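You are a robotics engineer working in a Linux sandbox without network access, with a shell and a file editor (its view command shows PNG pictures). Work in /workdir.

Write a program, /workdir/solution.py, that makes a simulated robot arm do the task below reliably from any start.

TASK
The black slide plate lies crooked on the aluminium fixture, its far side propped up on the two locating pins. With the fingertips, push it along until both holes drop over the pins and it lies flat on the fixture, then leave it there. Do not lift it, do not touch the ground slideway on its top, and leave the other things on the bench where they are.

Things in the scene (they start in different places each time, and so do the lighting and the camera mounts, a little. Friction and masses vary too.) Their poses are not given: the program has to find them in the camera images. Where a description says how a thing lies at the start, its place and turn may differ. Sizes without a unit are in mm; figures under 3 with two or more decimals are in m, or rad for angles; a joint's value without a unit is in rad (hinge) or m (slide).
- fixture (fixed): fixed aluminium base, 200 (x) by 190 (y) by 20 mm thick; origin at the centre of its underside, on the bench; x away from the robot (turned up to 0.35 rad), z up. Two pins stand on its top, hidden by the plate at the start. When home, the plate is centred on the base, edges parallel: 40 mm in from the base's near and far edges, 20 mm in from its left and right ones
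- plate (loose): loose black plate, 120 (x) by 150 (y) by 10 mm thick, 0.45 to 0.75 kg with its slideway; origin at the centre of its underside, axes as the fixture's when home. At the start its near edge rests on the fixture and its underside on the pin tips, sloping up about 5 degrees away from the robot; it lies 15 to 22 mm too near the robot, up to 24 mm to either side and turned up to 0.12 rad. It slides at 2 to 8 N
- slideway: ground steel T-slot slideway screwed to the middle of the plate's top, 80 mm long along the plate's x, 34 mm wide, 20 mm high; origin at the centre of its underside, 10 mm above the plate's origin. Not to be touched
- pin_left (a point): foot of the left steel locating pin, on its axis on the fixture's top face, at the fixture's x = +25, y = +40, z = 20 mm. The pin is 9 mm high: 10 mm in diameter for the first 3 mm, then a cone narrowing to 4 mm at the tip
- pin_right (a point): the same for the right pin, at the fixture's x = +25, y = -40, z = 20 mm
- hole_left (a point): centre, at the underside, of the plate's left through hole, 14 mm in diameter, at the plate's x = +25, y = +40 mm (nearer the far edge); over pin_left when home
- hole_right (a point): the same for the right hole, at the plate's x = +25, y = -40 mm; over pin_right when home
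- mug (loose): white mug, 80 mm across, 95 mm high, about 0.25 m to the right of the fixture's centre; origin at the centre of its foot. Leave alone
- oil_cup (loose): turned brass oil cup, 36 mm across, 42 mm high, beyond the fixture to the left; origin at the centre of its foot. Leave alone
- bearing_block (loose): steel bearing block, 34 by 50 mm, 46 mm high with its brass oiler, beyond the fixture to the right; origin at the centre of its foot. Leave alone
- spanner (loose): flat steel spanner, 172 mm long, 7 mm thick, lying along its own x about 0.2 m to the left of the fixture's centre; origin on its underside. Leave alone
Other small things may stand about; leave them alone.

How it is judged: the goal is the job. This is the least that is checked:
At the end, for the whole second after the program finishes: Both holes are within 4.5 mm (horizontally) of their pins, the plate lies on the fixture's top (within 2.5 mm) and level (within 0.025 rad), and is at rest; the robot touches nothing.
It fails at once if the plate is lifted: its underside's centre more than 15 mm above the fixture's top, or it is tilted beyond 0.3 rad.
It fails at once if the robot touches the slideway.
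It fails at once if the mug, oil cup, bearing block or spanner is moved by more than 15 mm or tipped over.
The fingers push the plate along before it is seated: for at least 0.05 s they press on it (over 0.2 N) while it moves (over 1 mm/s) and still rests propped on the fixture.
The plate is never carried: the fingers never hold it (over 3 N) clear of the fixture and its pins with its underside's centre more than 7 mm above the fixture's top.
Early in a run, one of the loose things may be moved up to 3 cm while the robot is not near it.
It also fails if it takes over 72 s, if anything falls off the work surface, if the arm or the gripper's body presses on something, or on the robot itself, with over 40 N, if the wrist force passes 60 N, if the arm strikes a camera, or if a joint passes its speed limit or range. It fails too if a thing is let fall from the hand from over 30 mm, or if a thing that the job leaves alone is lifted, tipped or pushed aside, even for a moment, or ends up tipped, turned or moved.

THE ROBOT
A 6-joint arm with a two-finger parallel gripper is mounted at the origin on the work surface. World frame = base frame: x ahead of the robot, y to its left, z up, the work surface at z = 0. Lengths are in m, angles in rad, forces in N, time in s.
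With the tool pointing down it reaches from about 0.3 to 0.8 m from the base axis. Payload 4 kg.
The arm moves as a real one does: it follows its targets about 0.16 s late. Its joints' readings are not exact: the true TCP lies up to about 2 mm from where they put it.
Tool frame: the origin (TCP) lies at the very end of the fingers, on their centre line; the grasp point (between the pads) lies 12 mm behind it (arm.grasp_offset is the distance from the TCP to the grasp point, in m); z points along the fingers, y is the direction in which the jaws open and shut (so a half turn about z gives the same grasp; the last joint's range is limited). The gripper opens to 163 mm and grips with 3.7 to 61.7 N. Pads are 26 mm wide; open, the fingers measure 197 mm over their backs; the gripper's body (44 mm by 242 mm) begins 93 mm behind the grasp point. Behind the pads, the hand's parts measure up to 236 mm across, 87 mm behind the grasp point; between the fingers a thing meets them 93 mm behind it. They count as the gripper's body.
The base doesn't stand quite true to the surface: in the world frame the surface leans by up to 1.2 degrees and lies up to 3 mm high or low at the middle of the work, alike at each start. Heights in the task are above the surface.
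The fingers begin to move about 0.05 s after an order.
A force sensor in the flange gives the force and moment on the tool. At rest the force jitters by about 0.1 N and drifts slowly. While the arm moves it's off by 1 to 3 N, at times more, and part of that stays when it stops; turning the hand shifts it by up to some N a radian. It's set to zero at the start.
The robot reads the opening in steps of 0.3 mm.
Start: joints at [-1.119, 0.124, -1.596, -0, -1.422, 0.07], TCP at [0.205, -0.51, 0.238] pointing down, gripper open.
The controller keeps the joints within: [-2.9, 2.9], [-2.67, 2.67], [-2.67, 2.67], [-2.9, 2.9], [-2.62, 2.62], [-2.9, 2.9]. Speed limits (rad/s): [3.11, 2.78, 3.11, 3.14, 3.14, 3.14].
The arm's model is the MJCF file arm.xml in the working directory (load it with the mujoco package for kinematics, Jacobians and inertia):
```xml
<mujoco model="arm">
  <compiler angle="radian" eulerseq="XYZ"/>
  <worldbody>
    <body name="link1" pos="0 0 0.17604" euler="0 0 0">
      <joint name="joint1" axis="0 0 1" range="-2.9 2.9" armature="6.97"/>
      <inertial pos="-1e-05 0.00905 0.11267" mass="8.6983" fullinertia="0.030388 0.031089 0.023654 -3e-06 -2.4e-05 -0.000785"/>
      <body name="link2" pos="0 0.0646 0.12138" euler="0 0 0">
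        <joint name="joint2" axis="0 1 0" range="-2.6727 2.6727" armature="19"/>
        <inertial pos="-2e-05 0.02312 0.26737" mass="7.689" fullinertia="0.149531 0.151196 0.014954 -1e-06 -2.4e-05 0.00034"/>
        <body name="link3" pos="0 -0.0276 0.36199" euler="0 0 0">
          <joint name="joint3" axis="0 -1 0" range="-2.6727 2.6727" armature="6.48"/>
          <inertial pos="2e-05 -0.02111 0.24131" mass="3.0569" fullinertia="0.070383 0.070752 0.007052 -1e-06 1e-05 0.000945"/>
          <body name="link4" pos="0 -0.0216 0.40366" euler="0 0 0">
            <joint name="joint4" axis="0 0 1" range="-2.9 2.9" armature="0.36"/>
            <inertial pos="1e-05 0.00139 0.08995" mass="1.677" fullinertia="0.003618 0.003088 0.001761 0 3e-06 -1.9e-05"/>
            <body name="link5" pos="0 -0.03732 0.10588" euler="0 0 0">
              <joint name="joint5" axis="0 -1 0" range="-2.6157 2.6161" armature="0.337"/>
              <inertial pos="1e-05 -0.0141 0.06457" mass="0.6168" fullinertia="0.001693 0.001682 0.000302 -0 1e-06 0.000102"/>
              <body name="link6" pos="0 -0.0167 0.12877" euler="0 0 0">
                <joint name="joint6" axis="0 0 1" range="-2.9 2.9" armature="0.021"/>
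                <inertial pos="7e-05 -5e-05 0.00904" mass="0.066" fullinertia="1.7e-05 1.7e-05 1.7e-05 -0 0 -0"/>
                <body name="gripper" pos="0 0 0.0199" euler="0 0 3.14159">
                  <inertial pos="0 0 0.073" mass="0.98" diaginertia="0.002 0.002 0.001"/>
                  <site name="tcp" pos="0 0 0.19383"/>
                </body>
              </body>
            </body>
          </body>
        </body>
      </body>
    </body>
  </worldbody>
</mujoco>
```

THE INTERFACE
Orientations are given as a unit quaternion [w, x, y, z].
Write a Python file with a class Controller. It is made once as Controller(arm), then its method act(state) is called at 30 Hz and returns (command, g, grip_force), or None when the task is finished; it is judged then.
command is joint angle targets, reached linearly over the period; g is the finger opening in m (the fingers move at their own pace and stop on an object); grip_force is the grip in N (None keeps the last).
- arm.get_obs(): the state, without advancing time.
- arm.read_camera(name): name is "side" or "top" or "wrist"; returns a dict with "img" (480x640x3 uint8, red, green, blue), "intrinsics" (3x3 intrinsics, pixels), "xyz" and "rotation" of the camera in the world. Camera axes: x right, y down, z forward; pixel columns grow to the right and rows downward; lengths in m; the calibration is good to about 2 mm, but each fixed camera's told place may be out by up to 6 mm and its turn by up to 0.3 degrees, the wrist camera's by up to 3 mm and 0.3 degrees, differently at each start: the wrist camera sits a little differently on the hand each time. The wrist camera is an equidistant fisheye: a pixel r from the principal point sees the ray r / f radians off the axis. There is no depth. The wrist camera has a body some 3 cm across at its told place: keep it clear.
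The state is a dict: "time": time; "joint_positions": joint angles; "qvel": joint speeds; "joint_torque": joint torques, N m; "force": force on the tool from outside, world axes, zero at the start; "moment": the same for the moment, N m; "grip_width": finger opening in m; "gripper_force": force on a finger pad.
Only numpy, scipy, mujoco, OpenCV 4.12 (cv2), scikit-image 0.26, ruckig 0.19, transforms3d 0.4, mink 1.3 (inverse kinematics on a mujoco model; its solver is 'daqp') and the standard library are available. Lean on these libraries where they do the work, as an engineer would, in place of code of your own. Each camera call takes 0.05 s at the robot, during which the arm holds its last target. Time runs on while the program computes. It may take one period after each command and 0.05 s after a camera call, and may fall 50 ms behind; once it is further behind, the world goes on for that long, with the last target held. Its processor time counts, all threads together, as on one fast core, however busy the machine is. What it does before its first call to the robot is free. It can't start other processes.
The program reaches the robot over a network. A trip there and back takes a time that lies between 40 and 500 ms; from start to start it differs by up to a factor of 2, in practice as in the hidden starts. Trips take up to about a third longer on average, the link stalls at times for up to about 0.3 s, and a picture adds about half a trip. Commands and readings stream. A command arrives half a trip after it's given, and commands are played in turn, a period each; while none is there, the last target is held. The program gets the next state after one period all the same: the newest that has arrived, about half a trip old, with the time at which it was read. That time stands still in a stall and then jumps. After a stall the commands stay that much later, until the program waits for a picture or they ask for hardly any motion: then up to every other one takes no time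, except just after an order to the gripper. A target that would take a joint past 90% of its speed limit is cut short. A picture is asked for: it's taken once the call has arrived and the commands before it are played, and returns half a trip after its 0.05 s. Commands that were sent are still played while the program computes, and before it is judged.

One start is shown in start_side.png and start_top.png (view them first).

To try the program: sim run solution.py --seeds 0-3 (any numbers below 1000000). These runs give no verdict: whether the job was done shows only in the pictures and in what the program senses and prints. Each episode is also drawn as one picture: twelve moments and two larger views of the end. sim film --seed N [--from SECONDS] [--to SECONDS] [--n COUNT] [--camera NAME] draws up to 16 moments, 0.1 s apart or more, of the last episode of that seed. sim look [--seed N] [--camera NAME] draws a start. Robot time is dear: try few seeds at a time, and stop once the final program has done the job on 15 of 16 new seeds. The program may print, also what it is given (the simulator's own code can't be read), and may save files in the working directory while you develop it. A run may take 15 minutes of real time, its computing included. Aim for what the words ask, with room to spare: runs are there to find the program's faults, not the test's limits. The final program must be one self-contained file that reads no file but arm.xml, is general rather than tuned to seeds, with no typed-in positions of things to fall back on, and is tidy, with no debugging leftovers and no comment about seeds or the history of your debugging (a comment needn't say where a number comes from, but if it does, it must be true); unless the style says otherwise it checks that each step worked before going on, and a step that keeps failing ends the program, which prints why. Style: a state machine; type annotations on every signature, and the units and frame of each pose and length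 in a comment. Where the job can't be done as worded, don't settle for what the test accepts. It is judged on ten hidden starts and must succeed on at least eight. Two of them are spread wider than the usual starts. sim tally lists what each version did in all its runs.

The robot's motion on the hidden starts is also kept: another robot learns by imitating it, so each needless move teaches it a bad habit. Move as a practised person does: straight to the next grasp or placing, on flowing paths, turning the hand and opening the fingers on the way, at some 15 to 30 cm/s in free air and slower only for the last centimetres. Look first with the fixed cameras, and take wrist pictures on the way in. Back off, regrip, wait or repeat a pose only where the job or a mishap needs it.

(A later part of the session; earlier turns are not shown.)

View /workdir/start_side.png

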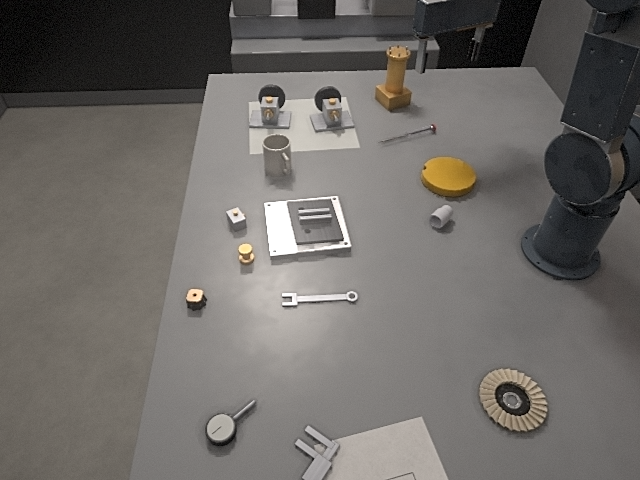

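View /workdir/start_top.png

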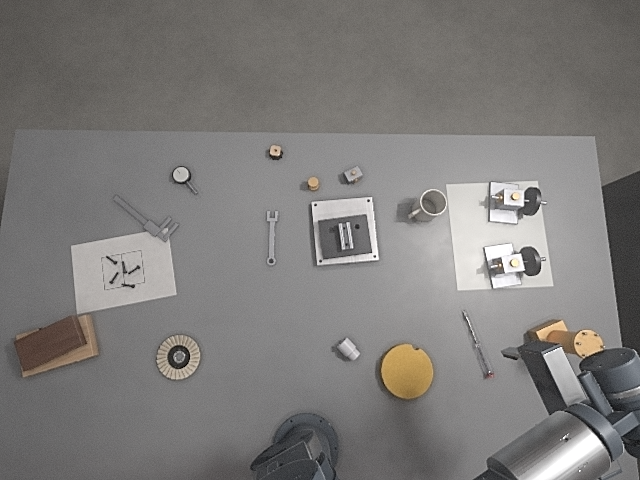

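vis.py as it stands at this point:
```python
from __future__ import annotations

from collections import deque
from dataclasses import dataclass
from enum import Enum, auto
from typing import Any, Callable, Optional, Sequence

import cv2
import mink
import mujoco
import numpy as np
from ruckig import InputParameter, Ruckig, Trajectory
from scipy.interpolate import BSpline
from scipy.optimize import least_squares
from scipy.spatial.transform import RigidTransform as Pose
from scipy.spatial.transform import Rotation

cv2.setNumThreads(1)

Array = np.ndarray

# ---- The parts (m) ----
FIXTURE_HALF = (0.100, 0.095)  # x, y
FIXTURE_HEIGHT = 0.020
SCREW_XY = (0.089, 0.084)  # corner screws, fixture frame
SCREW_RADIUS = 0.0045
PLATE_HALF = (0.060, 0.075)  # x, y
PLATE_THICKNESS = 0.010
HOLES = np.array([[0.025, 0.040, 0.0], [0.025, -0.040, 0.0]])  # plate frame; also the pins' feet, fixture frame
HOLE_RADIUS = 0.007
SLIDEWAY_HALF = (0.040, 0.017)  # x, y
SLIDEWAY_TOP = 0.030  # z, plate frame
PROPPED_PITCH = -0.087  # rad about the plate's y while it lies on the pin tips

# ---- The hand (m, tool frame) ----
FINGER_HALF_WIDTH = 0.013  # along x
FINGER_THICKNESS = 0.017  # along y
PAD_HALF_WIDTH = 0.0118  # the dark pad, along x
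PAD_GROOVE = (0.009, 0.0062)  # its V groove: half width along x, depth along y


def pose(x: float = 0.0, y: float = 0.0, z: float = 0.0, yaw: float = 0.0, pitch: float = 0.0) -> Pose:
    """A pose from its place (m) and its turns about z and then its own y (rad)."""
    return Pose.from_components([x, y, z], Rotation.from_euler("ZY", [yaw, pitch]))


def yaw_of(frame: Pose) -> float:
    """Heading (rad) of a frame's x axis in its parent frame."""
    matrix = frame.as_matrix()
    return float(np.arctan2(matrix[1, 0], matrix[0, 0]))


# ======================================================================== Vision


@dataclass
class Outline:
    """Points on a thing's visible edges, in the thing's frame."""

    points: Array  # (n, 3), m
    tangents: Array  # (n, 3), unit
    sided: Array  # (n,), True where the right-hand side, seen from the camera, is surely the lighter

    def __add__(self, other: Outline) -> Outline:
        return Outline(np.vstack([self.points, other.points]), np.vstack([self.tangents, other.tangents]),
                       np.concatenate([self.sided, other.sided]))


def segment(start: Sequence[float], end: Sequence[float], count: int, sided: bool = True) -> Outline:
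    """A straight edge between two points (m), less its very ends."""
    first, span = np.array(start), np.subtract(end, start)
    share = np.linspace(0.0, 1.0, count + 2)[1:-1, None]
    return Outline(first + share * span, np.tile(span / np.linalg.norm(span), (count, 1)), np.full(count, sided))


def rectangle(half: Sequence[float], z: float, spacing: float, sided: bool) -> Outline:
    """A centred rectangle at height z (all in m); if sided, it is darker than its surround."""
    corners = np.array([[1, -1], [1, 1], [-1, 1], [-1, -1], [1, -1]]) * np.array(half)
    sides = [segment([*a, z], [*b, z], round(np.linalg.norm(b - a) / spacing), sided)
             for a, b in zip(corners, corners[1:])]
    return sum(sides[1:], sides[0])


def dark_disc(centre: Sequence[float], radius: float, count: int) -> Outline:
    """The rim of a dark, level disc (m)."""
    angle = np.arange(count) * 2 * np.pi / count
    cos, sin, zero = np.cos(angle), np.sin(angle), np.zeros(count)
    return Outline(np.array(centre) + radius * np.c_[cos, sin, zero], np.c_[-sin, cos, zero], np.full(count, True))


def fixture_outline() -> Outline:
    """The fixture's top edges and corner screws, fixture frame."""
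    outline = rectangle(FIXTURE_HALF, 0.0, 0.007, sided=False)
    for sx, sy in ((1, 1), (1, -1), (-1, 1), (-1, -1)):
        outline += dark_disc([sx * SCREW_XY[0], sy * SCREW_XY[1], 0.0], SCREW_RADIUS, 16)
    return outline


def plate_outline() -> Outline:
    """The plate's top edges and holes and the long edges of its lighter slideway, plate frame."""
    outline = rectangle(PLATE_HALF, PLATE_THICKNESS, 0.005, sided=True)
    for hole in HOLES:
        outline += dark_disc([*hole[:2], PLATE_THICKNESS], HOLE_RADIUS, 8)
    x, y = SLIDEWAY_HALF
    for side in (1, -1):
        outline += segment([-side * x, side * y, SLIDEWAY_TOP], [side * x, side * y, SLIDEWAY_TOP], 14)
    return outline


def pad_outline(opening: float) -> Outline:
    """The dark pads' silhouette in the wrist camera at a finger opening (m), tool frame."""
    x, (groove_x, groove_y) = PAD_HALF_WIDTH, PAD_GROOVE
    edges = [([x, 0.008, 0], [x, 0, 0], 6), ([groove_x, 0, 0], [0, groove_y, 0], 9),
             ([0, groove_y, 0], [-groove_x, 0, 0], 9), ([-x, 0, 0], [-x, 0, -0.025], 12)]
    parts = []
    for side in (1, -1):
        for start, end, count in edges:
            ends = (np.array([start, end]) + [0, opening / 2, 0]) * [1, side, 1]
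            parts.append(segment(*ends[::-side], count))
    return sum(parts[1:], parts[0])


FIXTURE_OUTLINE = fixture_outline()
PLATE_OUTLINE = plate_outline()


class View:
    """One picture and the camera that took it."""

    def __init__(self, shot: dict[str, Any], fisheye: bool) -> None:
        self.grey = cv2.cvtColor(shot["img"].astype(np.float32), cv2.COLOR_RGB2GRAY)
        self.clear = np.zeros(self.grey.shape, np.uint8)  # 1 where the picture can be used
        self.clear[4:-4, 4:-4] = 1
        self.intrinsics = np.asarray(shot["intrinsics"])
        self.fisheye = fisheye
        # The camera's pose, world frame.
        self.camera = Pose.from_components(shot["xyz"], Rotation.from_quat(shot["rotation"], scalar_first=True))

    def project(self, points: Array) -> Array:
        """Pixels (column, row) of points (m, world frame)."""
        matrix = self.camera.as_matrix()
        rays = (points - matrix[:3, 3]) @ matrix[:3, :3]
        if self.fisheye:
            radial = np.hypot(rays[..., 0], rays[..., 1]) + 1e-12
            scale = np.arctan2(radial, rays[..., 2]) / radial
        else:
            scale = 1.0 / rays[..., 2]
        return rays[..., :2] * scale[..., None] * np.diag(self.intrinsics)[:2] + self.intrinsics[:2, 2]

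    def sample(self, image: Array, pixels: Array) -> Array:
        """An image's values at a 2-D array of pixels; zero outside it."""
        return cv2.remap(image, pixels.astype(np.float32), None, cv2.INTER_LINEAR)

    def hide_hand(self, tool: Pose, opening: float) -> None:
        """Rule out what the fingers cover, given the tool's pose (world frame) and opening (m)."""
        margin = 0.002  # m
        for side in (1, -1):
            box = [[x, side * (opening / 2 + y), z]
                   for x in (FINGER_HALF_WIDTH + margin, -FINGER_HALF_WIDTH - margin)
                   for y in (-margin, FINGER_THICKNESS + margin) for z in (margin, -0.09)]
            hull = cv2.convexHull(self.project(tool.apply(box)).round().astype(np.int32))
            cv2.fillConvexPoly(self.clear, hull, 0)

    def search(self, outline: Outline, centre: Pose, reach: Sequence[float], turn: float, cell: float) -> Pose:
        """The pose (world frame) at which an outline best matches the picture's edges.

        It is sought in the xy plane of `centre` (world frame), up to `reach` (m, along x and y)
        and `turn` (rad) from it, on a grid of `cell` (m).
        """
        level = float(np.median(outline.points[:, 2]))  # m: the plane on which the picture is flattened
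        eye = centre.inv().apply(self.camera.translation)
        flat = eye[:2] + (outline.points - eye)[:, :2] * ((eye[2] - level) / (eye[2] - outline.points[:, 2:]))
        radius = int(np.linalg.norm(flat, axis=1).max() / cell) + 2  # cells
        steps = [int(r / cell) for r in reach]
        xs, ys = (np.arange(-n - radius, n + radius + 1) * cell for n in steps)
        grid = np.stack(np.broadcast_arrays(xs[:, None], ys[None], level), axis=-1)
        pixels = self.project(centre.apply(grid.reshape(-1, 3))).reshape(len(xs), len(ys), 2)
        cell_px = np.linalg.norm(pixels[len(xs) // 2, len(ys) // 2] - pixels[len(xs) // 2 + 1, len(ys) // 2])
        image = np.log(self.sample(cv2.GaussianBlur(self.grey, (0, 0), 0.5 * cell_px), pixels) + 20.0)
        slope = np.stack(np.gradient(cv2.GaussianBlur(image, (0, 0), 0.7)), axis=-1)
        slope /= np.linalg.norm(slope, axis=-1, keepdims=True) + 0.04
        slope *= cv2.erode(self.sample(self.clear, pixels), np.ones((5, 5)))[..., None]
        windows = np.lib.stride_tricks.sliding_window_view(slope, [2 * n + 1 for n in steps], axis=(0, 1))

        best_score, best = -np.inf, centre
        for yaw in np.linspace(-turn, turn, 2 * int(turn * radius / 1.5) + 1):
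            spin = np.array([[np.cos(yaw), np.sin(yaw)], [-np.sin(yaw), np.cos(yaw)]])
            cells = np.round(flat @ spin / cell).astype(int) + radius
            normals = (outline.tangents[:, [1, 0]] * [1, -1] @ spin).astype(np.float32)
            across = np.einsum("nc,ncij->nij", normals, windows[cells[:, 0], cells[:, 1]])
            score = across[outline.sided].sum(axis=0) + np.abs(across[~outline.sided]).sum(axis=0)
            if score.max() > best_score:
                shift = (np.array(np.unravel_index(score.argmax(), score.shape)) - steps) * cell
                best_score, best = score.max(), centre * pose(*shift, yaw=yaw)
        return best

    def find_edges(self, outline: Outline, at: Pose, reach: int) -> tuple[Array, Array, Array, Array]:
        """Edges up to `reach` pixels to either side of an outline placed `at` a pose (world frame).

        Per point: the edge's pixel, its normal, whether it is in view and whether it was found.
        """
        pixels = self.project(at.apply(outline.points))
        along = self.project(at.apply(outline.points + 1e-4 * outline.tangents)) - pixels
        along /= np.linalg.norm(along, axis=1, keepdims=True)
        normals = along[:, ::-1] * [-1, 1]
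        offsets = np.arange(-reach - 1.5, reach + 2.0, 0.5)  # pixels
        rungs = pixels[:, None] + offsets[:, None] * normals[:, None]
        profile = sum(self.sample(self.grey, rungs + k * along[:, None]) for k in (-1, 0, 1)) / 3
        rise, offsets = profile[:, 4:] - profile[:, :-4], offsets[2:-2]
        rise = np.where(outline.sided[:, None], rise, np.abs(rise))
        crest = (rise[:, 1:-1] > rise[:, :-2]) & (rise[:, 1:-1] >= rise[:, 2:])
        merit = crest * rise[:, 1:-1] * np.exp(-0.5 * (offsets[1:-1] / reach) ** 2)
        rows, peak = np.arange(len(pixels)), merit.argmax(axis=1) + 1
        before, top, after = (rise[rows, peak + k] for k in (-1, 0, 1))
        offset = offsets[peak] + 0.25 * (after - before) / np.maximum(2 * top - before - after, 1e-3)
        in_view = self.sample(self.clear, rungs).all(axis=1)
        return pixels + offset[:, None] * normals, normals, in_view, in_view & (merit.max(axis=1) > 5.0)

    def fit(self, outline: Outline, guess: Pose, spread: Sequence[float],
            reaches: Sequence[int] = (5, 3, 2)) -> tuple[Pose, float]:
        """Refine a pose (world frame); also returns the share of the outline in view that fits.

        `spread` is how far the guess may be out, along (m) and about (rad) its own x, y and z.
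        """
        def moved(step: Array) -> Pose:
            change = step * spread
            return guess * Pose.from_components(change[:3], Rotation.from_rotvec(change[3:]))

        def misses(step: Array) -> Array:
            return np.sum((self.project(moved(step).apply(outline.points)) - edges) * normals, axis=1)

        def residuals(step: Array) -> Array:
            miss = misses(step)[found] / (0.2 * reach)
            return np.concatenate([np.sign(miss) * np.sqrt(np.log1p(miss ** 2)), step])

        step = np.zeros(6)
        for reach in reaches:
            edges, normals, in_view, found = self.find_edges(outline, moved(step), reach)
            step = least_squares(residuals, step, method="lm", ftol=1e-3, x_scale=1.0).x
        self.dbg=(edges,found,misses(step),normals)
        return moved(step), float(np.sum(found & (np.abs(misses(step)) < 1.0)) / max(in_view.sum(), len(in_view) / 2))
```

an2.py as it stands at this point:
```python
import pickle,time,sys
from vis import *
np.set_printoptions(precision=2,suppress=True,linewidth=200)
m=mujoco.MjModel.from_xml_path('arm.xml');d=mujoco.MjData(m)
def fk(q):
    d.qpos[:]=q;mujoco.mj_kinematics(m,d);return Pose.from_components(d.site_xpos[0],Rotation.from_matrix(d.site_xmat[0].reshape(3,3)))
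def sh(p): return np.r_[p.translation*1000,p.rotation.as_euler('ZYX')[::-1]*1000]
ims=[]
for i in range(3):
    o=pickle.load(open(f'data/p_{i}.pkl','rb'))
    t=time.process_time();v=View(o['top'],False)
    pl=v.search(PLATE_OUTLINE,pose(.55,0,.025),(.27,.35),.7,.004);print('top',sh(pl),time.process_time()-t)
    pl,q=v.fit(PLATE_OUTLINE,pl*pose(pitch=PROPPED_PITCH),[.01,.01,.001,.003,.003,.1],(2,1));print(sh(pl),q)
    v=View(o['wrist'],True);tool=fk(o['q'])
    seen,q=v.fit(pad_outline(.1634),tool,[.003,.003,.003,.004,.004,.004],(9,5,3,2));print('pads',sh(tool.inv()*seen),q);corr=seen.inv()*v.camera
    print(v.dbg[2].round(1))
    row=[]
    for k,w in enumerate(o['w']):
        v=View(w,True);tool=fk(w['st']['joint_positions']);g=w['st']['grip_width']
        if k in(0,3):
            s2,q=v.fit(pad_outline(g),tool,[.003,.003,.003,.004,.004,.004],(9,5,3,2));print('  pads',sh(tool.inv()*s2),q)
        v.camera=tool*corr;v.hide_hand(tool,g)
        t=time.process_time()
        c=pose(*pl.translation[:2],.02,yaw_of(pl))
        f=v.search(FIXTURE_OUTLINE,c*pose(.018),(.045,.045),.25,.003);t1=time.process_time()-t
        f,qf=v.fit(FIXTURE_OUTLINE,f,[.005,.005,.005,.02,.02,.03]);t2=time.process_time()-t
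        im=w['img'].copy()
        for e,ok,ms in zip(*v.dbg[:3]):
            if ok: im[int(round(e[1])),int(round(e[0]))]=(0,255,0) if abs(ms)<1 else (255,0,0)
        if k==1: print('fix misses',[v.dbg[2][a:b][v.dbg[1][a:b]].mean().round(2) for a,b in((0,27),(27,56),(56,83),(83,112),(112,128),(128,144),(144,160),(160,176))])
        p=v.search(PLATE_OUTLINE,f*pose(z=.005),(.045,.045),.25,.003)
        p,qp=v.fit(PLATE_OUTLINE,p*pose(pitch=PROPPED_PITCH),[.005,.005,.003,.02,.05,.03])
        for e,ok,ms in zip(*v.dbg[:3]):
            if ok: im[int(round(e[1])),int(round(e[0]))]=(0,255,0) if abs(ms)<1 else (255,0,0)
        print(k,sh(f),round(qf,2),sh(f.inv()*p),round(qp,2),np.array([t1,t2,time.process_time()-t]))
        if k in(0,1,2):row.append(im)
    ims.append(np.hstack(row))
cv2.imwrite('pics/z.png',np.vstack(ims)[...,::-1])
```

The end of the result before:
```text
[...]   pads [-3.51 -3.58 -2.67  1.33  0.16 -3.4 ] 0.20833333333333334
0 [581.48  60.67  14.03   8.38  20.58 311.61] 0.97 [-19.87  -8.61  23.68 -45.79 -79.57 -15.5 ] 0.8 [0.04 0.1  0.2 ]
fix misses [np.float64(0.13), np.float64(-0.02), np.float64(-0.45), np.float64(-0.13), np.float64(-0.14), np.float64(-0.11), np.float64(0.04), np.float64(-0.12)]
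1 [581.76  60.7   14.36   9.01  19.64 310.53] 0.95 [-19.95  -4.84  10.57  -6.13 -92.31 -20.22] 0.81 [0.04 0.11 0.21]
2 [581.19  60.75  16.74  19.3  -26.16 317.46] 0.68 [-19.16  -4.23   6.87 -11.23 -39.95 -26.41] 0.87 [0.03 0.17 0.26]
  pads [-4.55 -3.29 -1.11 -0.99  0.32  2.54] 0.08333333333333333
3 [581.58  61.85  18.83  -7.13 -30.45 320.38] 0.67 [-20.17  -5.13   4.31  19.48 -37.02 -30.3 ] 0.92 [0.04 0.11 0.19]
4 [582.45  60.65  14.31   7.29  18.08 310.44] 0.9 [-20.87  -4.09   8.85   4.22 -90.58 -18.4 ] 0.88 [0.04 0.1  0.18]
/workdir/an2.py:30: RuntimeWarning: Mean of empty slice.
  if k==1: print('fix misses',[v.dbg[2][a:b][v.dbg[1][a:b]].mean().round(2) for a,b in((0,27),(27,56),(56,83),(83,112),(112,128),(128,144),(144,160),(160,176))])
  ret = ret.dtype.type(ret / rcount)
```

```bash
cd /workdir; sed -i 's/ends\[::-side\]/ends[::side]/' vis.py; sed -i 's/(.27,.35),.7,.004/(.27,.35),.7,.007/; s/    print(v.dbg\[2\].round(1))/    print(np.where(v.dbg[1],v.dbg[2],np.nan).round(1))/; s/\.mean()\.round(2) for/.mean().round(2).item() for/' an2.py; python an2.py 2>/dev/null
```

View /workdir/pics/z.png

```text
top [ 536.   14.   25.    0.    0. -400.] 0.4218540960000001
[ 533.39   10.67   27.21   -1.19  -87.3  -393.25] 0.9539473684210527
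pads [-2.9   1.51 -0.17  1.45 -5.17  2.97] 1.0
[ 0.3  0.3  0.2  0.3  0.3  0.2 -0.1 -0.1 -0.1 -0.1 -0.2 -0.1 -0.2 -0.2 -0.4 -0.1  0.   0.   0.  -0.  -0.  -0.1 -0.1 -0.   0.2  0.2  0.3  0.3  0.2  0.2  0.2  0.2  0.2  0.2  0.2  0.2 -0.1 -0.   0.
 -0.   0.   0.1 -0.4 -0.3 -0.2 -0.1 -0.1 -0.1 -0.2 -0.1 -0.1  0.1  0.1  0.1  0.1  0.   0.1  0.   0.  -0.   0.   0.1  0.2  0.1  0.1  0.2  0.2  0.1  0.1  0.1  0.1  0.1]
  pads [-2.89  1.58 -0.1   0.86 -4.14  3.13] 1.0
0 [ 543.7    -7.73   17.27   -9.08    4.11 -286.53] 0.98 [ -17.29   10.01   10.84   -7.91 -116.54 -108.56] 0.79 [0.04 0.1  0.18]
fix misses [0.1, -0.3, 0.14, -0.17, 0.08, 0.2, 0.02, 0.04]
1 [ 543.34   -7.19   17.7   -11.79   -0.4  -284.64] 0.96 [ -17.03   10.62    8.19    5.38  -83.89 -110.32] 0.79 [0.04 0.09 0.16]
2 [ 543.54   -7.09   17.91   -6.09    8.33 -286.71] 0.97 [ -17.73   10.9     7.26   -5.21  -89.46 -107.74] 0.85 [0.03 0.08 0.15]
  pads [-2.28  1.37 -0.96 -1.68 -1.22 -0.49] 0.9305555555555556
3 [ 543.94   -7.29   18.16   -2.63   10.52 -287.35] 0.98 [ -18.07   10.93    6.84   -0.08  -90.59 -107.13] 0.75 [0.03 0.08 0.2 ]
4 [ 544.21   -7.65   18.28    0.82    8.79 -286.91] 0.99 [ -18.16   10.97    7.17   -4.25 -106.4  -107.89] 0.76 [0.04 0.09 0.19]
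top [ 606.    7.   25.    0.    0. -300.] 0.32166617900000016
[ 609.17    8.85   27.31   -0.1   -87.49 -288.43] 0.868421052631579
pads [-2.36  1.74 -1.55  5.12 -3.86 -1.89] 1.0
[ 0.2  0.3  0.4  0.4  0.5  0.6 -0.2 -0.1  0.  -0.1 -0.  -0.1 -0.1 -0.2 -0.2 -0.1 -0.1  0.  -0.  -0.  -0.1 -0.1 -0.1 -0.1  0.2  0.3  0.3  0.2  0.2  0.3  0.2  0.3  0.2  0.1  0.1  0.2 -0.   0.   0.
 -0.  -0.1 -0.2 -0.2 -0.1 -0.2 -0.2 -0.2 -0.1 -0.1 -0.2 -0.1  0.2  0.1  0.   0.   0.1  0.1  0.1  0.1  0.1  0.  -0.   0.1  0.1  0.   0.   0.2  0.1  0.1  0.2  0.2  0.3]
  pads [-2.34  1.72 -1.55  4.52 -4.01 -2.71] 1.0
0 [ 616.73  -16.61   16.2     0.83    5.61 -341.52] 0.82 [-16.65  19.5    9.34  -9.41 -62.34  55.91] 0.93 [0.03 0.12 0.2 ]
fix misses [-0.02, -0.54, -0.21, -0.13, nan, 0.14, 0.09, 0.05]
1 [ 616.6   -16.51   16.77   10.32    6.53 -339.59] 0.83 [-16.31  20.26   7.19 -16.21 -81.92  55.44] 0.91 [0.04 0.1  0.2 ]
2 [ 616.87  -15.38   18.42   -2.38  -12.14 -333.11] 0.78 [-16.29  19.33   5.83   1.66 -69.55  50.84] 0.93 [0.03 0.11 0.2 ]
  pads [-2.    1.64 -2.02  3.47 -3.74 -3.73] 1.0
3 [ 617.3   -14.97   18.81  -19.3   -14.17 -333.27] 0.79 [-15.66  18.21   5.54  12.76 -55.32  32.49] 0.76 [0.04 0.11 0.26]
4 [ 617.38  -15.31   19.57  -12.32  -23.27 -332.96] 0.79 [-16.63  18.72   5.17  10.21 -40.73  49.7 ] 0.88 [0.03 0.1  0.26]
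top [557.  63.  25.   0.   0. 300.] 0.1475410659999996
[559.44  59.81  26.53   3.46 -87.31 295.15] 0.7105263157894737
pads [-1.99 -1.2  -1.03  1.63 -4.11 -1.77] 1.0
[ 0.1  0.1  0.1  0.1  0.1  0.   0.1 -0.  -0.2 -0.1 -0.1 -0.1 -0.2 -0.3 -0.2 -0.1 -0.  -0.1  0.   0.  -0.   0.   0.   0.1  0.3  0.1  0.2  0.2  0.1  0.1  0.1  0.2  0.1 -0.   0.1  0.1 -0.3  0.3  0.
  0.1 -0.2 -0.1 -0.6 -0.5 -0.5 -0.6 -0.5 -0.5 -0.2  0.   0.2  0.1  0.1  0.1  0.1  0.1  0.1  0.1  0.1 -0.1  0.1  0.1  0.   0.3  0.3  0.1 -0.  -0.1  0.1  0.   0.1  0.1]
  pads [-1.95 -0.99 -1.16  3.78 -6.02 -1.29] 1.0
0 [580.87  62.49  16.57   6.46  16.88 311.45] 0.97 [-19.87  -8.61  23.7  -45.94 -79.91 -15.54] 0.8 [0.03 0.09 0.18]
fix misses [0.13, -0.02, -0.46, -0.13, -0.14, -0.11, 0.04, -0.12]
1 [580.81  62.58  16.83   7.12  15.98 310.37] 0.95 [-19.95  -4.86  10.62  -6.63 -92.32 -20.11] 0.81 [0.03 0.09 0.15]
2 [580.48  61.61  15.26  41.93  12.54 311.2 ] 0.95 [-19.58  -2.89  10.12 -34.73 -82.18 -17.52] 0.87 [0.03 0.08 0.15]
  pads [-1.5  -1.16 -1.75  2.84 -3.84 -2.79] 0.9305555555555556
3 [581.29  62.63  16.67   8.28  15.88 310.56] 0.87 [-20.91  -3.87   8.18   3.1  -87.21 -19.51] 0.93 [0.03 0.09 0.16]
4 [581.42  62.53  16.95   5.85  14.59 310.29] 0.9 [-20.89  -4.08   8.91   3.6  -90.53 -18.36] 0.88 [0.03 0.09 0.16]
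```

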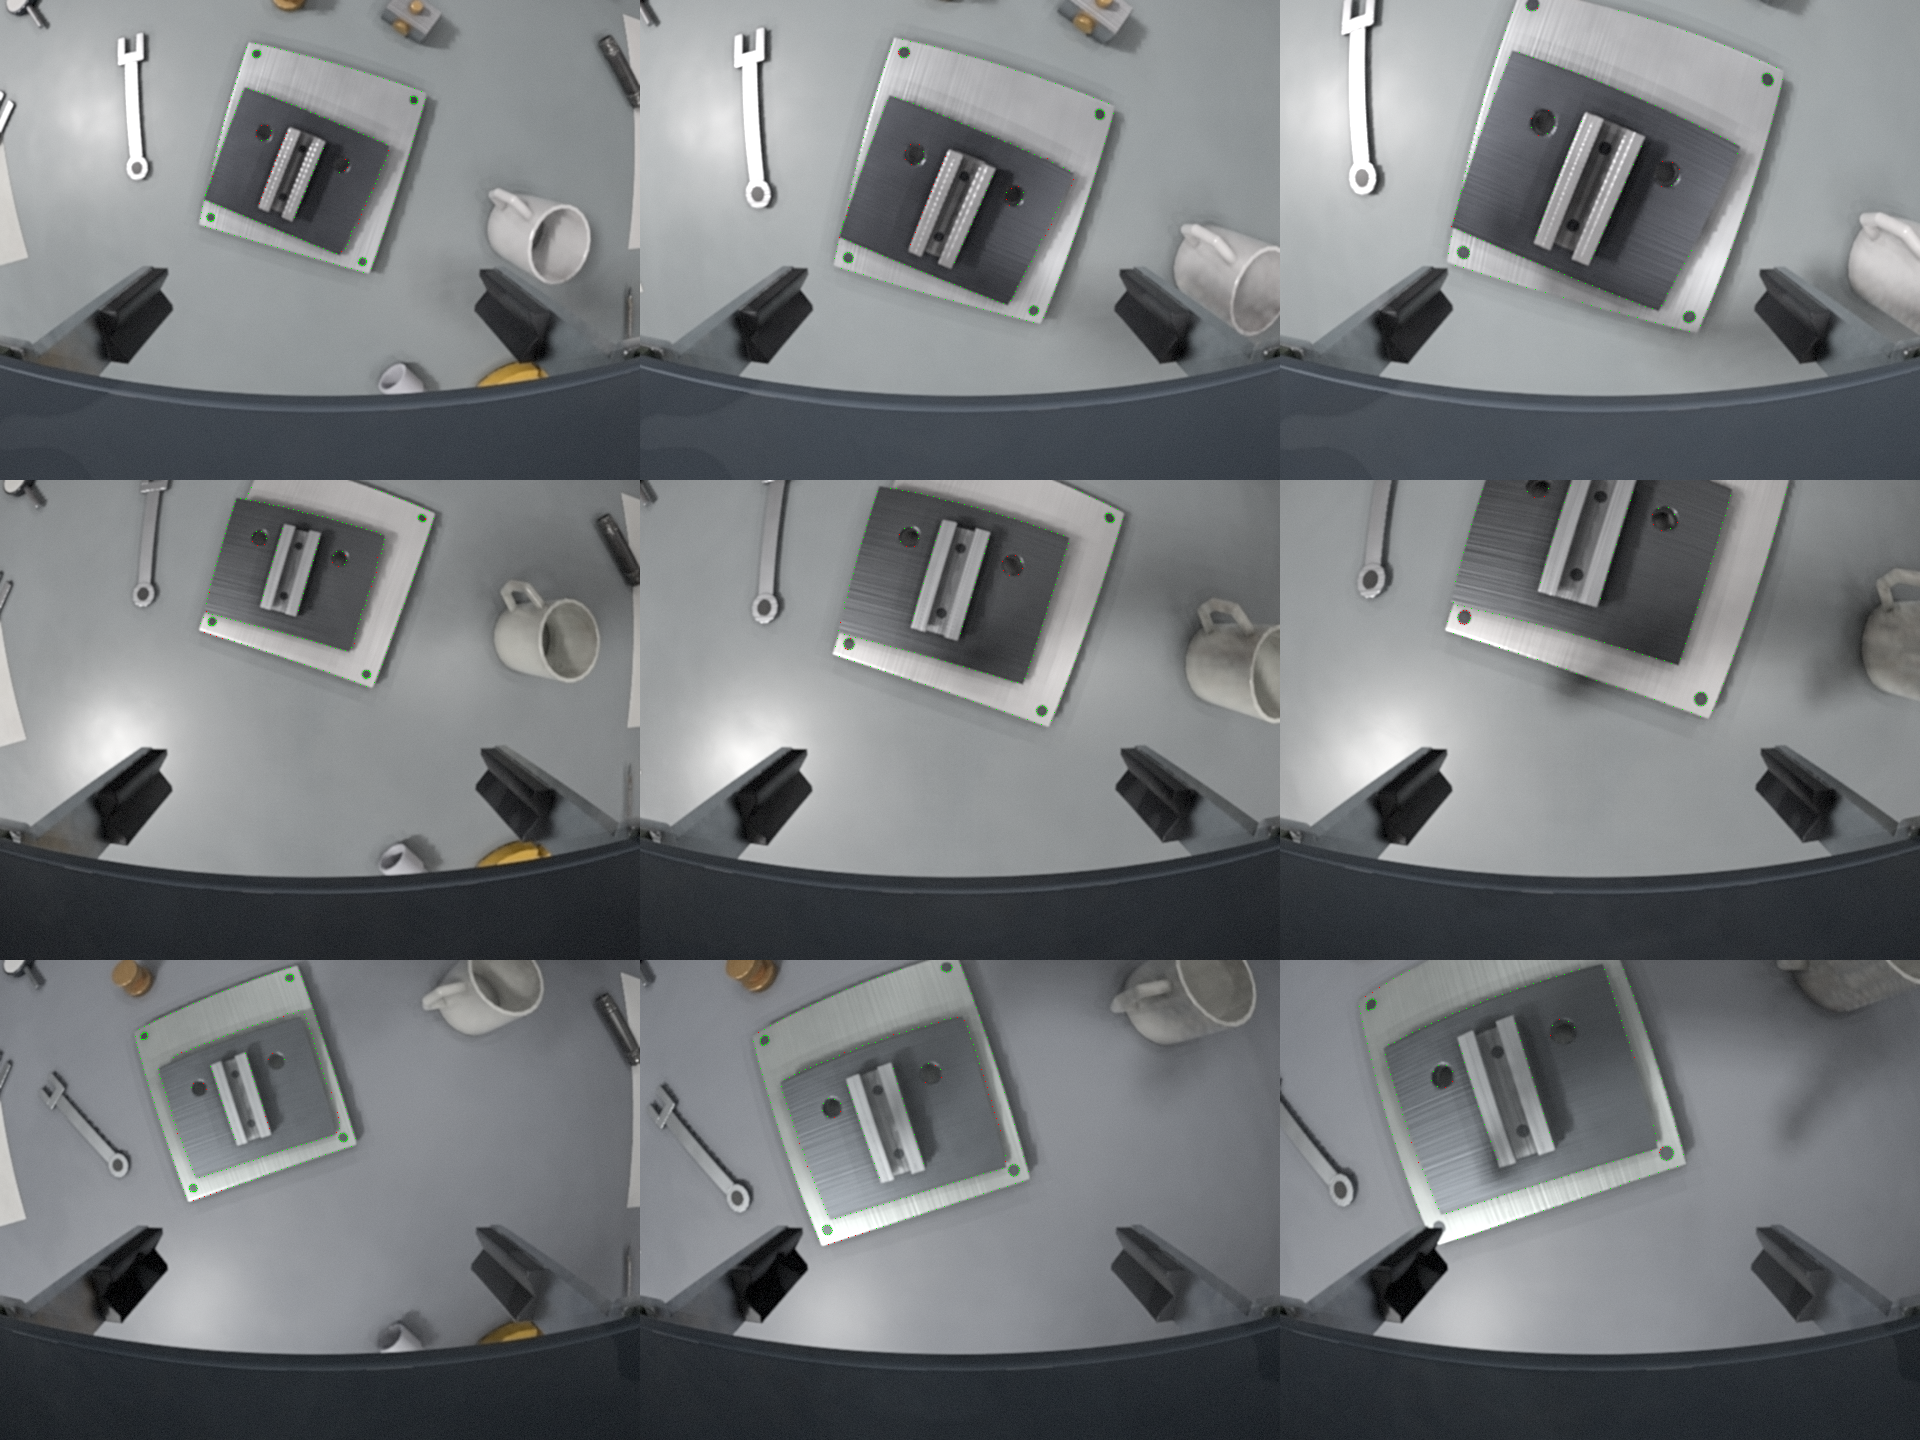

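```bash
cd /workdir; cat > an3.py <<'E'
exec(open('an2.py').read().split('ims=[]')[0])
ims=[]
for i,k in((0,2),(2,1)):
    o=pickle.load(open(f'data/p_{i}.pkl','rb'));v=View(o['top'],False)
    pl=v.search(PLATE_OUTLINE,pose(.55,0,.025),(.1,.1),.7,.007)
    w=o['w'][k];v=View(w,True);c=pose(*pl.translation[:2],.02,yaw_of(pl))
    f=v.search(FIXTURE_OUTLINE,c*pose(.018),(.045,.045),.25,.003)
    f,qf=v.fit(FIXTURE_OUTLINE,f,[.005,.005,.005,.02,.02,.03])
    g=np.arange(-480,480)*.00022
    P=np.stack(np.broadcast_arrays(-g[:,None],-g[None],0),-1)
    im=cv2.remap(w['img'],v.project(f.apply(P.reshape(-1,3))).reshape(960,960,2).astype('f4'),None,cv2.INTER_CUBIC)
    for p in FIXTURE_OUTLINE.points: im[int(round(480-p[0]/.00022)),int(round(480-p[1]/.00022))]=(255,0,0)
    ims.append(im)
cv2.imwrite('pics/z.png',np.hstack(ims)[...,::-1])
E
python an3.py
```

View /workdir/pics/z.png

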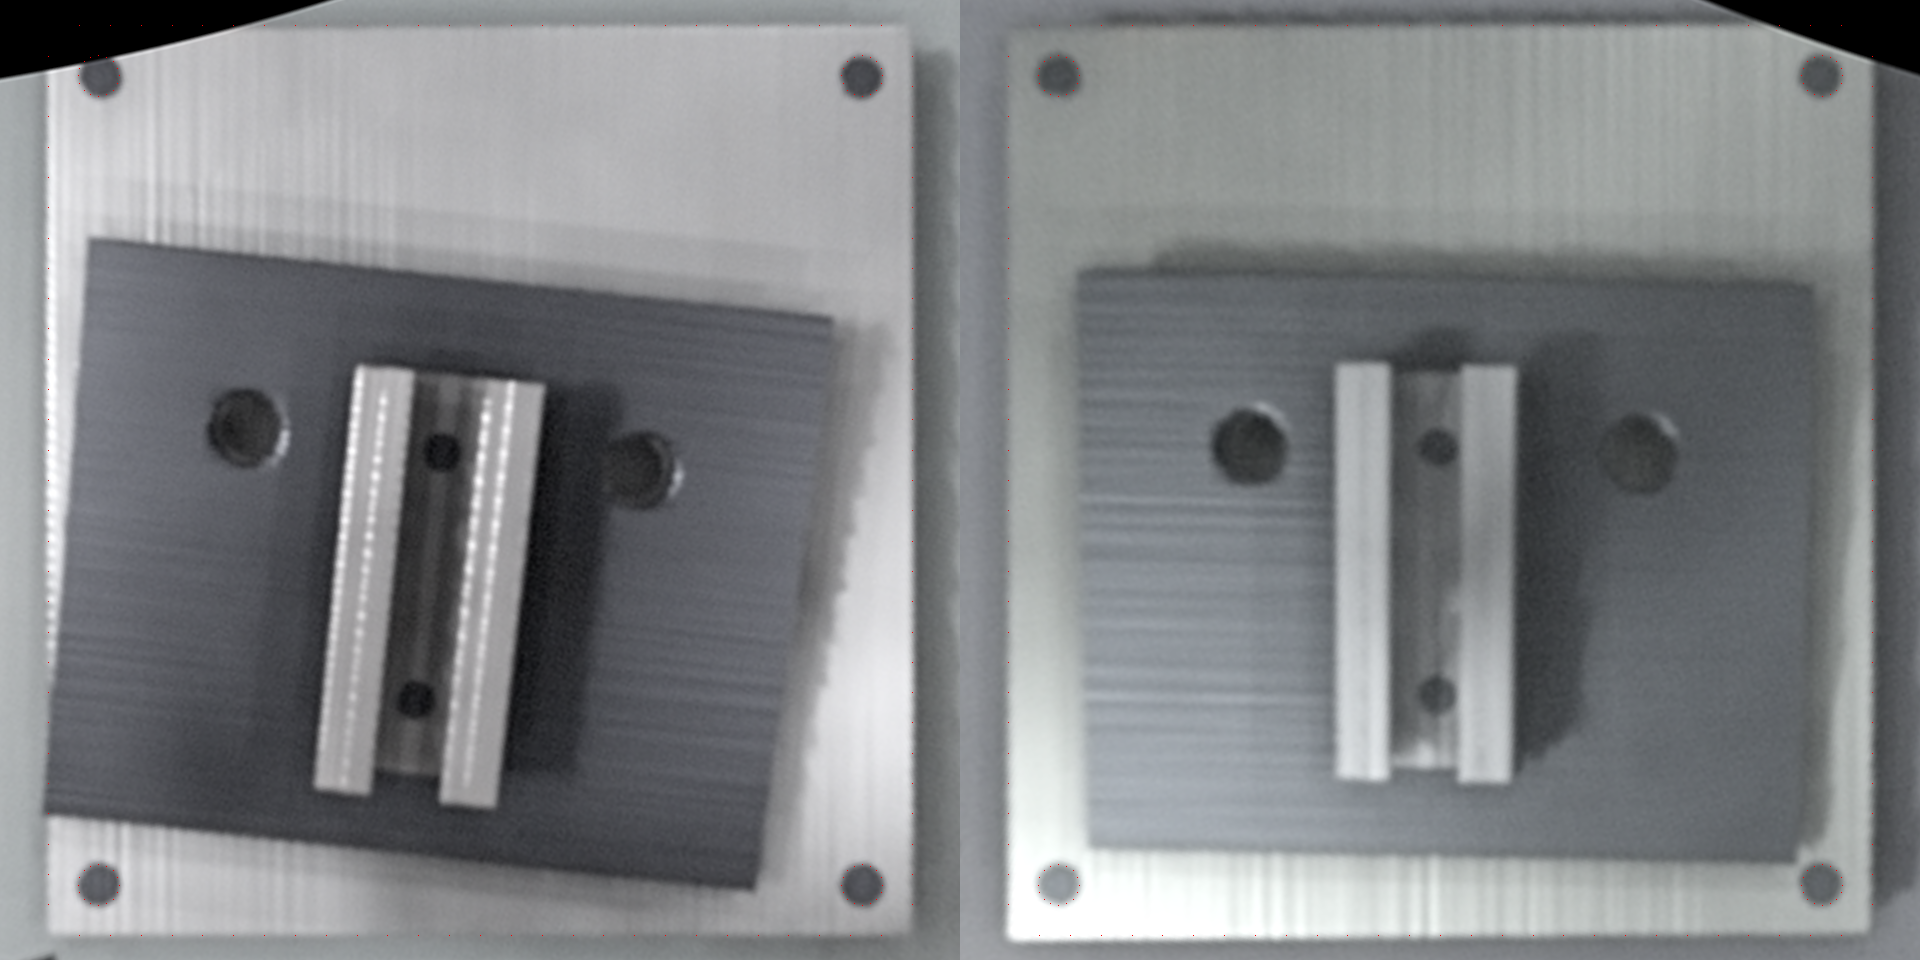

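```bash
cd /workdir; python - <<'E'
s=open('vis.py').read()
a=s.index("        def misses(step: Array)")
s=s[:a]+'''        def pixels(step: Array) -> Array:
            return self.project(moved(step).apply(outline.points))

        step = np.zeros(6)
        start = pixels(step)
        motion = np.stack([(pixels(1e-3 * unit) - start) / 1e-3 for unit in np.eye(6)], axis=-1)
        for reach in reaches:
            edges, normals, in_view, found = self.find_edges(outline, moved(step), reach)
            jacobian = np.einsum("nc,nck->nk", normals, motion)[found]
            target = np.sum((edges - pixels(step)) * normals, axis=1)[found] + jacobian @ step
            for scale in np.geomspace(reach, 0.25 * reach, 8):  # pixels; reweighted least squares, Cauchy loss
                weighted = jacobian.T / (scale ** 2 + (jacobian @ step - target) ** 2)
                step = np.linalg.solve(weighted @ jacobian + np.eye(6), weighted @ target)
        self.dbg=(edges,found,np.sum((pixels(step)-edges) * normals, axis=1),normals)
        fitting = np.sum(np.abs(jacobian @ step - target) < 1.0)
        return moved(step), float(fitting / max(in_view.sum(), len(in_view) / 2))
'''
open('vis.py','w').write(s)
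E
python an2.py 2>/dev/null | grep -v '^[ \[][ 0-9-]' 
cat > an4.py <<'E'
exec(open('an2.py').read().split('ims=[]')[0])
import vis
D=[];init=[]
for i in range(3):
    o=pickle.load(open(f'data/p_{i}.pkl','rb'));v=View(o['top'],False)
    pl=v.search(PLATE_OUTLINE,pose(.55,0,.025),(.1,.1),.7,.007);c=pose(*pl.translation[:2],.02,yaw_of(pl))
    for k,w in enumerate(o['w']):
        v=View(w,True);tool=fk(w['st']['joint_positions']);v.hide_hand(tool,w['st']['grip_width'])
        f=v.search(FIXTURE_OUTLINE,c*pose(.018),(.045,.045),.25,.003)
        f,qf=v.fit(FIXTURE_OUTLINE,f,[.005,.005,.005,.02,.02,.03]);df=v.dbg
        p=v.search(PLATE_OUTLINE,f*pose(z=.005),(.045,.045),.25,.003)
        p,qp=v.fit(PLATE_OUTLINE,p*pose(pitch=PROPPED_PITCH),[.005,.005,.002,.02,.03,.03])
        D.append((i,v,v.camera,df,v.dbg,v.intrinsics.copy(),tool))
        if k==1:init.append((f,p))
P=lambda x:Pose.from_components(x[:3]*1e-3,Rotation.from_rotvec(x[3:]*1e-3))
def res(x,free,rep=False):
    g=x[:8]*free;r=[x[:8]*1e-3]
    pts=FIXTURE_OUTLINE.points.copy();s=pts[112:];cen=np.sign(s[:,:2])*SCREW_XY
    s[:,:2]=cen+np.sign(cen)*g[:2]*1e-3+(s[:,:2]-cen)*(1+g[2]/4.5);s[:,2]=g[3]*1e-3
    for i,v,cam,df,dp,K,tool in D:
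        y=x[8+18*i:26+18*i];v.camera=cam*P(y[:6]);K=K.copy();K[0,0]*=1+g[4]/1e3;K[1,1]*=1+g[4]/1e3;K[:2,2]+=g[5:7];v.intrinsics=K
        for T,pp,dd in((init[i][0]*P(y[6:12]),pts,df),(init[i][1]*P(y[12:]),PLATE_OUTLINE.points,dp)):
            m=np.sum((v.project(T.apply(pp))-dd[0])*dd[3],1)
            if pp is pts: m[:112]+=g[7]
            r.append(m[dd[1]]/.3)
            if rep and pp is not pts: print('   ',[np.median(m[a:b][dd[1][a:b]]).round(2).item() for a,b in((0,30),(30,54),(54,84),(84,108),(108,124),(124,138),(138,152))])
        r.append(y[:6]/[3,3,3,5,5,5]*.45)
    return np.concatenate(r)
for free in([1,1,1,1,0,0,0,0],[1,1,1,1,1,1,1,1]):
    S=least_squares(res,np.zeros(8+54),loss='soft_l1',args=(np.array(free),),max_nfev=25);print(S.x[:8],S.cost)
    for i in range(3):
        y=S.x[8+18*i:26+18*i];f=init[i][0]*P(y[6:12]);print(y[:6],sh(f),sh(f.inv()*init[i][1]*P(y[12:])))
res(S.x,np.array(free),True)
E
python an4.py 2>/dev/null
```

```text
top [ 536.   14.   25.    0.    0. -400.] 0.7639616140000001
pads [-2.89  1.5  -0.17  0.99 -3.93  2.73] 1.0
0 [ 543.41   -7.59   17.28   -8.33    3.25 -286.64] 0.99 [ -17.2    10.01   10.82  -10.87 -113.52 -108.26] 0.78 [0.03 0.04 0.07]
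fix misses [0.09, -0.34, 0.14, -0.18, 0.08, 0.19, 0.03, 0.05]
1 [ 543.21   -7.23   17.59  -10.4     2.78 -285.4 ] 0.97 [ -17.09   10.7     8.3     1.    -87.02 -109.18] 0.8 [0.03 0.04 0.07]
2 [ 543.44   -7.07   17.83   -5.87    9.35 -286.92] 0.97 [ -17.72   10.88    7.31   -4.78  -89.9  -107.86] 0.85 [0.03 0.04 0.07]
3 [ 543.85   -7.28   18.03   -2.44   11.61 -287.61] 0.99 [ -18.05   10.99    6.87   -3.6   -90.02 -106.97] 0.79 [0.03 0.04 0.07]
4 [ 544.06   -7.63   18.14    1.15    9.93 -287.08] 0.99 [ -18.14   11.      7.22   -6.62 -106.06 -107.91] 0.75 [0.03 0.04 0.07]
top [ 606.    7.   25.    0.    0. -300.] 0.7919409019999999
pads [-2.36  1.72 -1.56  4.5  -2.86 -2.1 ] 1.0
0 [ 616.45  -16.52   16.18    4.15    5.47 -341.  ] 0.84 [-16.54  19.58   9.09 -12.4  -64.37  55.39] 0.92 [0.03 0.04 0.07]
fix misses [-0.02, -0.5, -0.28, -0.14, nan, 0.14, 0.09, 0.06]
1 [ 616.55  -16.43   16.51    7.33    9.22 -340.26] 0.86 [-16.4   20.16   7.35 -12.69 -84.44  55.6 ] 0.91 [0.03 0.04 0.07]
2 [ 616.8   -15.61   17.93    0.19   -7.24 -334.74] 0.79 [-16.42  19.51   6.03  -0.91 -71.75  52.21] 0.93 [0.02 0.03 0.06]
3 [ 617.18  -15.28   18.23  -13.56   -9.77 -334.83] 0.79 [-21.    18.58   5.55   9.27 -56.79  45.91] 0.94 [0.03 0.04 0.07]
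4 [ 617.28  -15.51   19.04   -8.29  -18.23 -334.37] 0.79 [ -16.22   17.74    9.18   -9.98 -115.97   21.21] 0.66 [0.03 0.04 0.07]
top [557.  63.  25.   0.   0. 300.] 0.37425033300000043
pads [-1.99 -1.19 -1.01  1.51 -3.28 -1.73] 1.0
0 [580.67  62.52  16.51   6.97  17.32 311.46] 0.97 [-19.81  -8.52  23.52 -44.75 -82.9  -17.01] 0.83 [0.03 0.03 0.07]
fix misses [0.1, -0.01, -0.43, -0.13, -0.14, -0.11, 0.05, -0.12]
1 [580.68  62.59  16.79   7.66  16.81 310.57] 0.96 [-19.95  -4.88  10.7   -6.95 -93.81 -20.49] 0.81 [0.03 0.04 0.07]
2 [580.42  61.75  15.29  38.87  13.45 311.11] 0.95 [-19.62  -3.04  10.05 -31.07 -81.6  -17.59] 0.88 [0.03 0.03 0.06]
3 [581.2   62.63  16.55   9.8   16.7  310.83] 0.87 [-20.89  -3.84   8.21   2.18 -86.99 -19.69] 0.92 [0.03 0.04 0.08]
4 [581.29  62.46  16.7   10.09  16.02 310.71] 0.91 [-20.82  -3.95   9.03  -0.39 -91.74 -18.5 ] 0.88 [0.03 0.04 0.08]
[-0.88 -0.89 -0.01  2.13 -0.   -0.   -0.    0.  ] 3360.371117267586
[-0.13 -0.41  0.23  5.45 -4.93 -5.88] [ 542.32   -7.02   17.67    1.58   10.03 -285.18] [ -17.73   10.8     7.38   -4.02  -92.78 -107.79]
[-0.2   0.01 -0.49  5.42  0.2  -1.02] [ 615.66  -17.06   18.8    12.85    9.17 -337.36] [-16.53  20.11   7.11 -10.62 -92.95  56.3 ]
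[ 0.06  0.72 -1.88  6.21 -1.27 -0.84] [579.79  64.18  19.92  14.37  13.79 314.12] [-20.15  -3.86   8.75  -3.99 -90.11 -20.76]
[-1.11 -1.12 -0.03  1.77  6.26  1.99  2.26 -0.46] 3304.0265193806536
[-0.14 -0.07 -1.03  0.55 -0.76 -5.44] [ 542.26   -6.59   18.05    0.5    11.75 -285.23] [ -17.73   10.67    6.66   -3.35  -96.07 -108.17]
[-0.22  0.25 -1.32  1.08  4.59 -0.23] [ 615.5   -16.67   18.63   10.09   12.42 -337.27] [-16.33  20.     6.29  -8.52 -92.06  55.86]
[ 0.08  1.07 -2.85  1.26  2.79 -0.53] [579.5   64.35  20.09  12.85  14.66 313.9 ] [-19.99  -3.83   7.89  -3.5  -90.87 -20.99]
    [0.05, 0.1, 0.07, -1.24, -0.18, 1.14, 0.48]
    [-0.15, 0.02, 0.11, 0.3, -0.33, 1.05, 0.43]
    [0.06, 0.09, -0.07, 0.02, -1.42, 0.84, 0.71]
    [0.18, -0.07, 0.09, -0.17, -0.98, 0.83, 0.76]
    [0.23, 0.01, 0.15, -0.83, -0.4, 0.93, 0.69]
    [-0.1, 0.25, 0.0, -0.54, -0.33, 0.45, 0.38]
    [-0.24, 0.19, 0.23, 0.15, -1.11, 0.45, 0.28]
    [nan, -0.02, 0.09, 0.09, -1.36, 0.4, 0.3]
    [nan, -0.01, -6.88, -0.02, nan, 0.51, 0.24]
    [nan, 0.07, 0.18, -0.07, -1.26, 0.44, 0.34]
    [-0.76, -0.09, -0.2, -2.25, -0.42, 0.09, 0.15]
    [-0.97, -0.05, 0.14, -2.01, -0.63, -0.06, -0.09]
    [-0.15, 0.23, 0.1, 0.15, -0.52, -0.19, -0.1]
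    [0.23, 0.14, -0.29, 0.58, -0.45, -0.05, -0.05]
    [-0.16, 0.06, -0.29, 0.4, -0.68, 0.02, 0.02]
```

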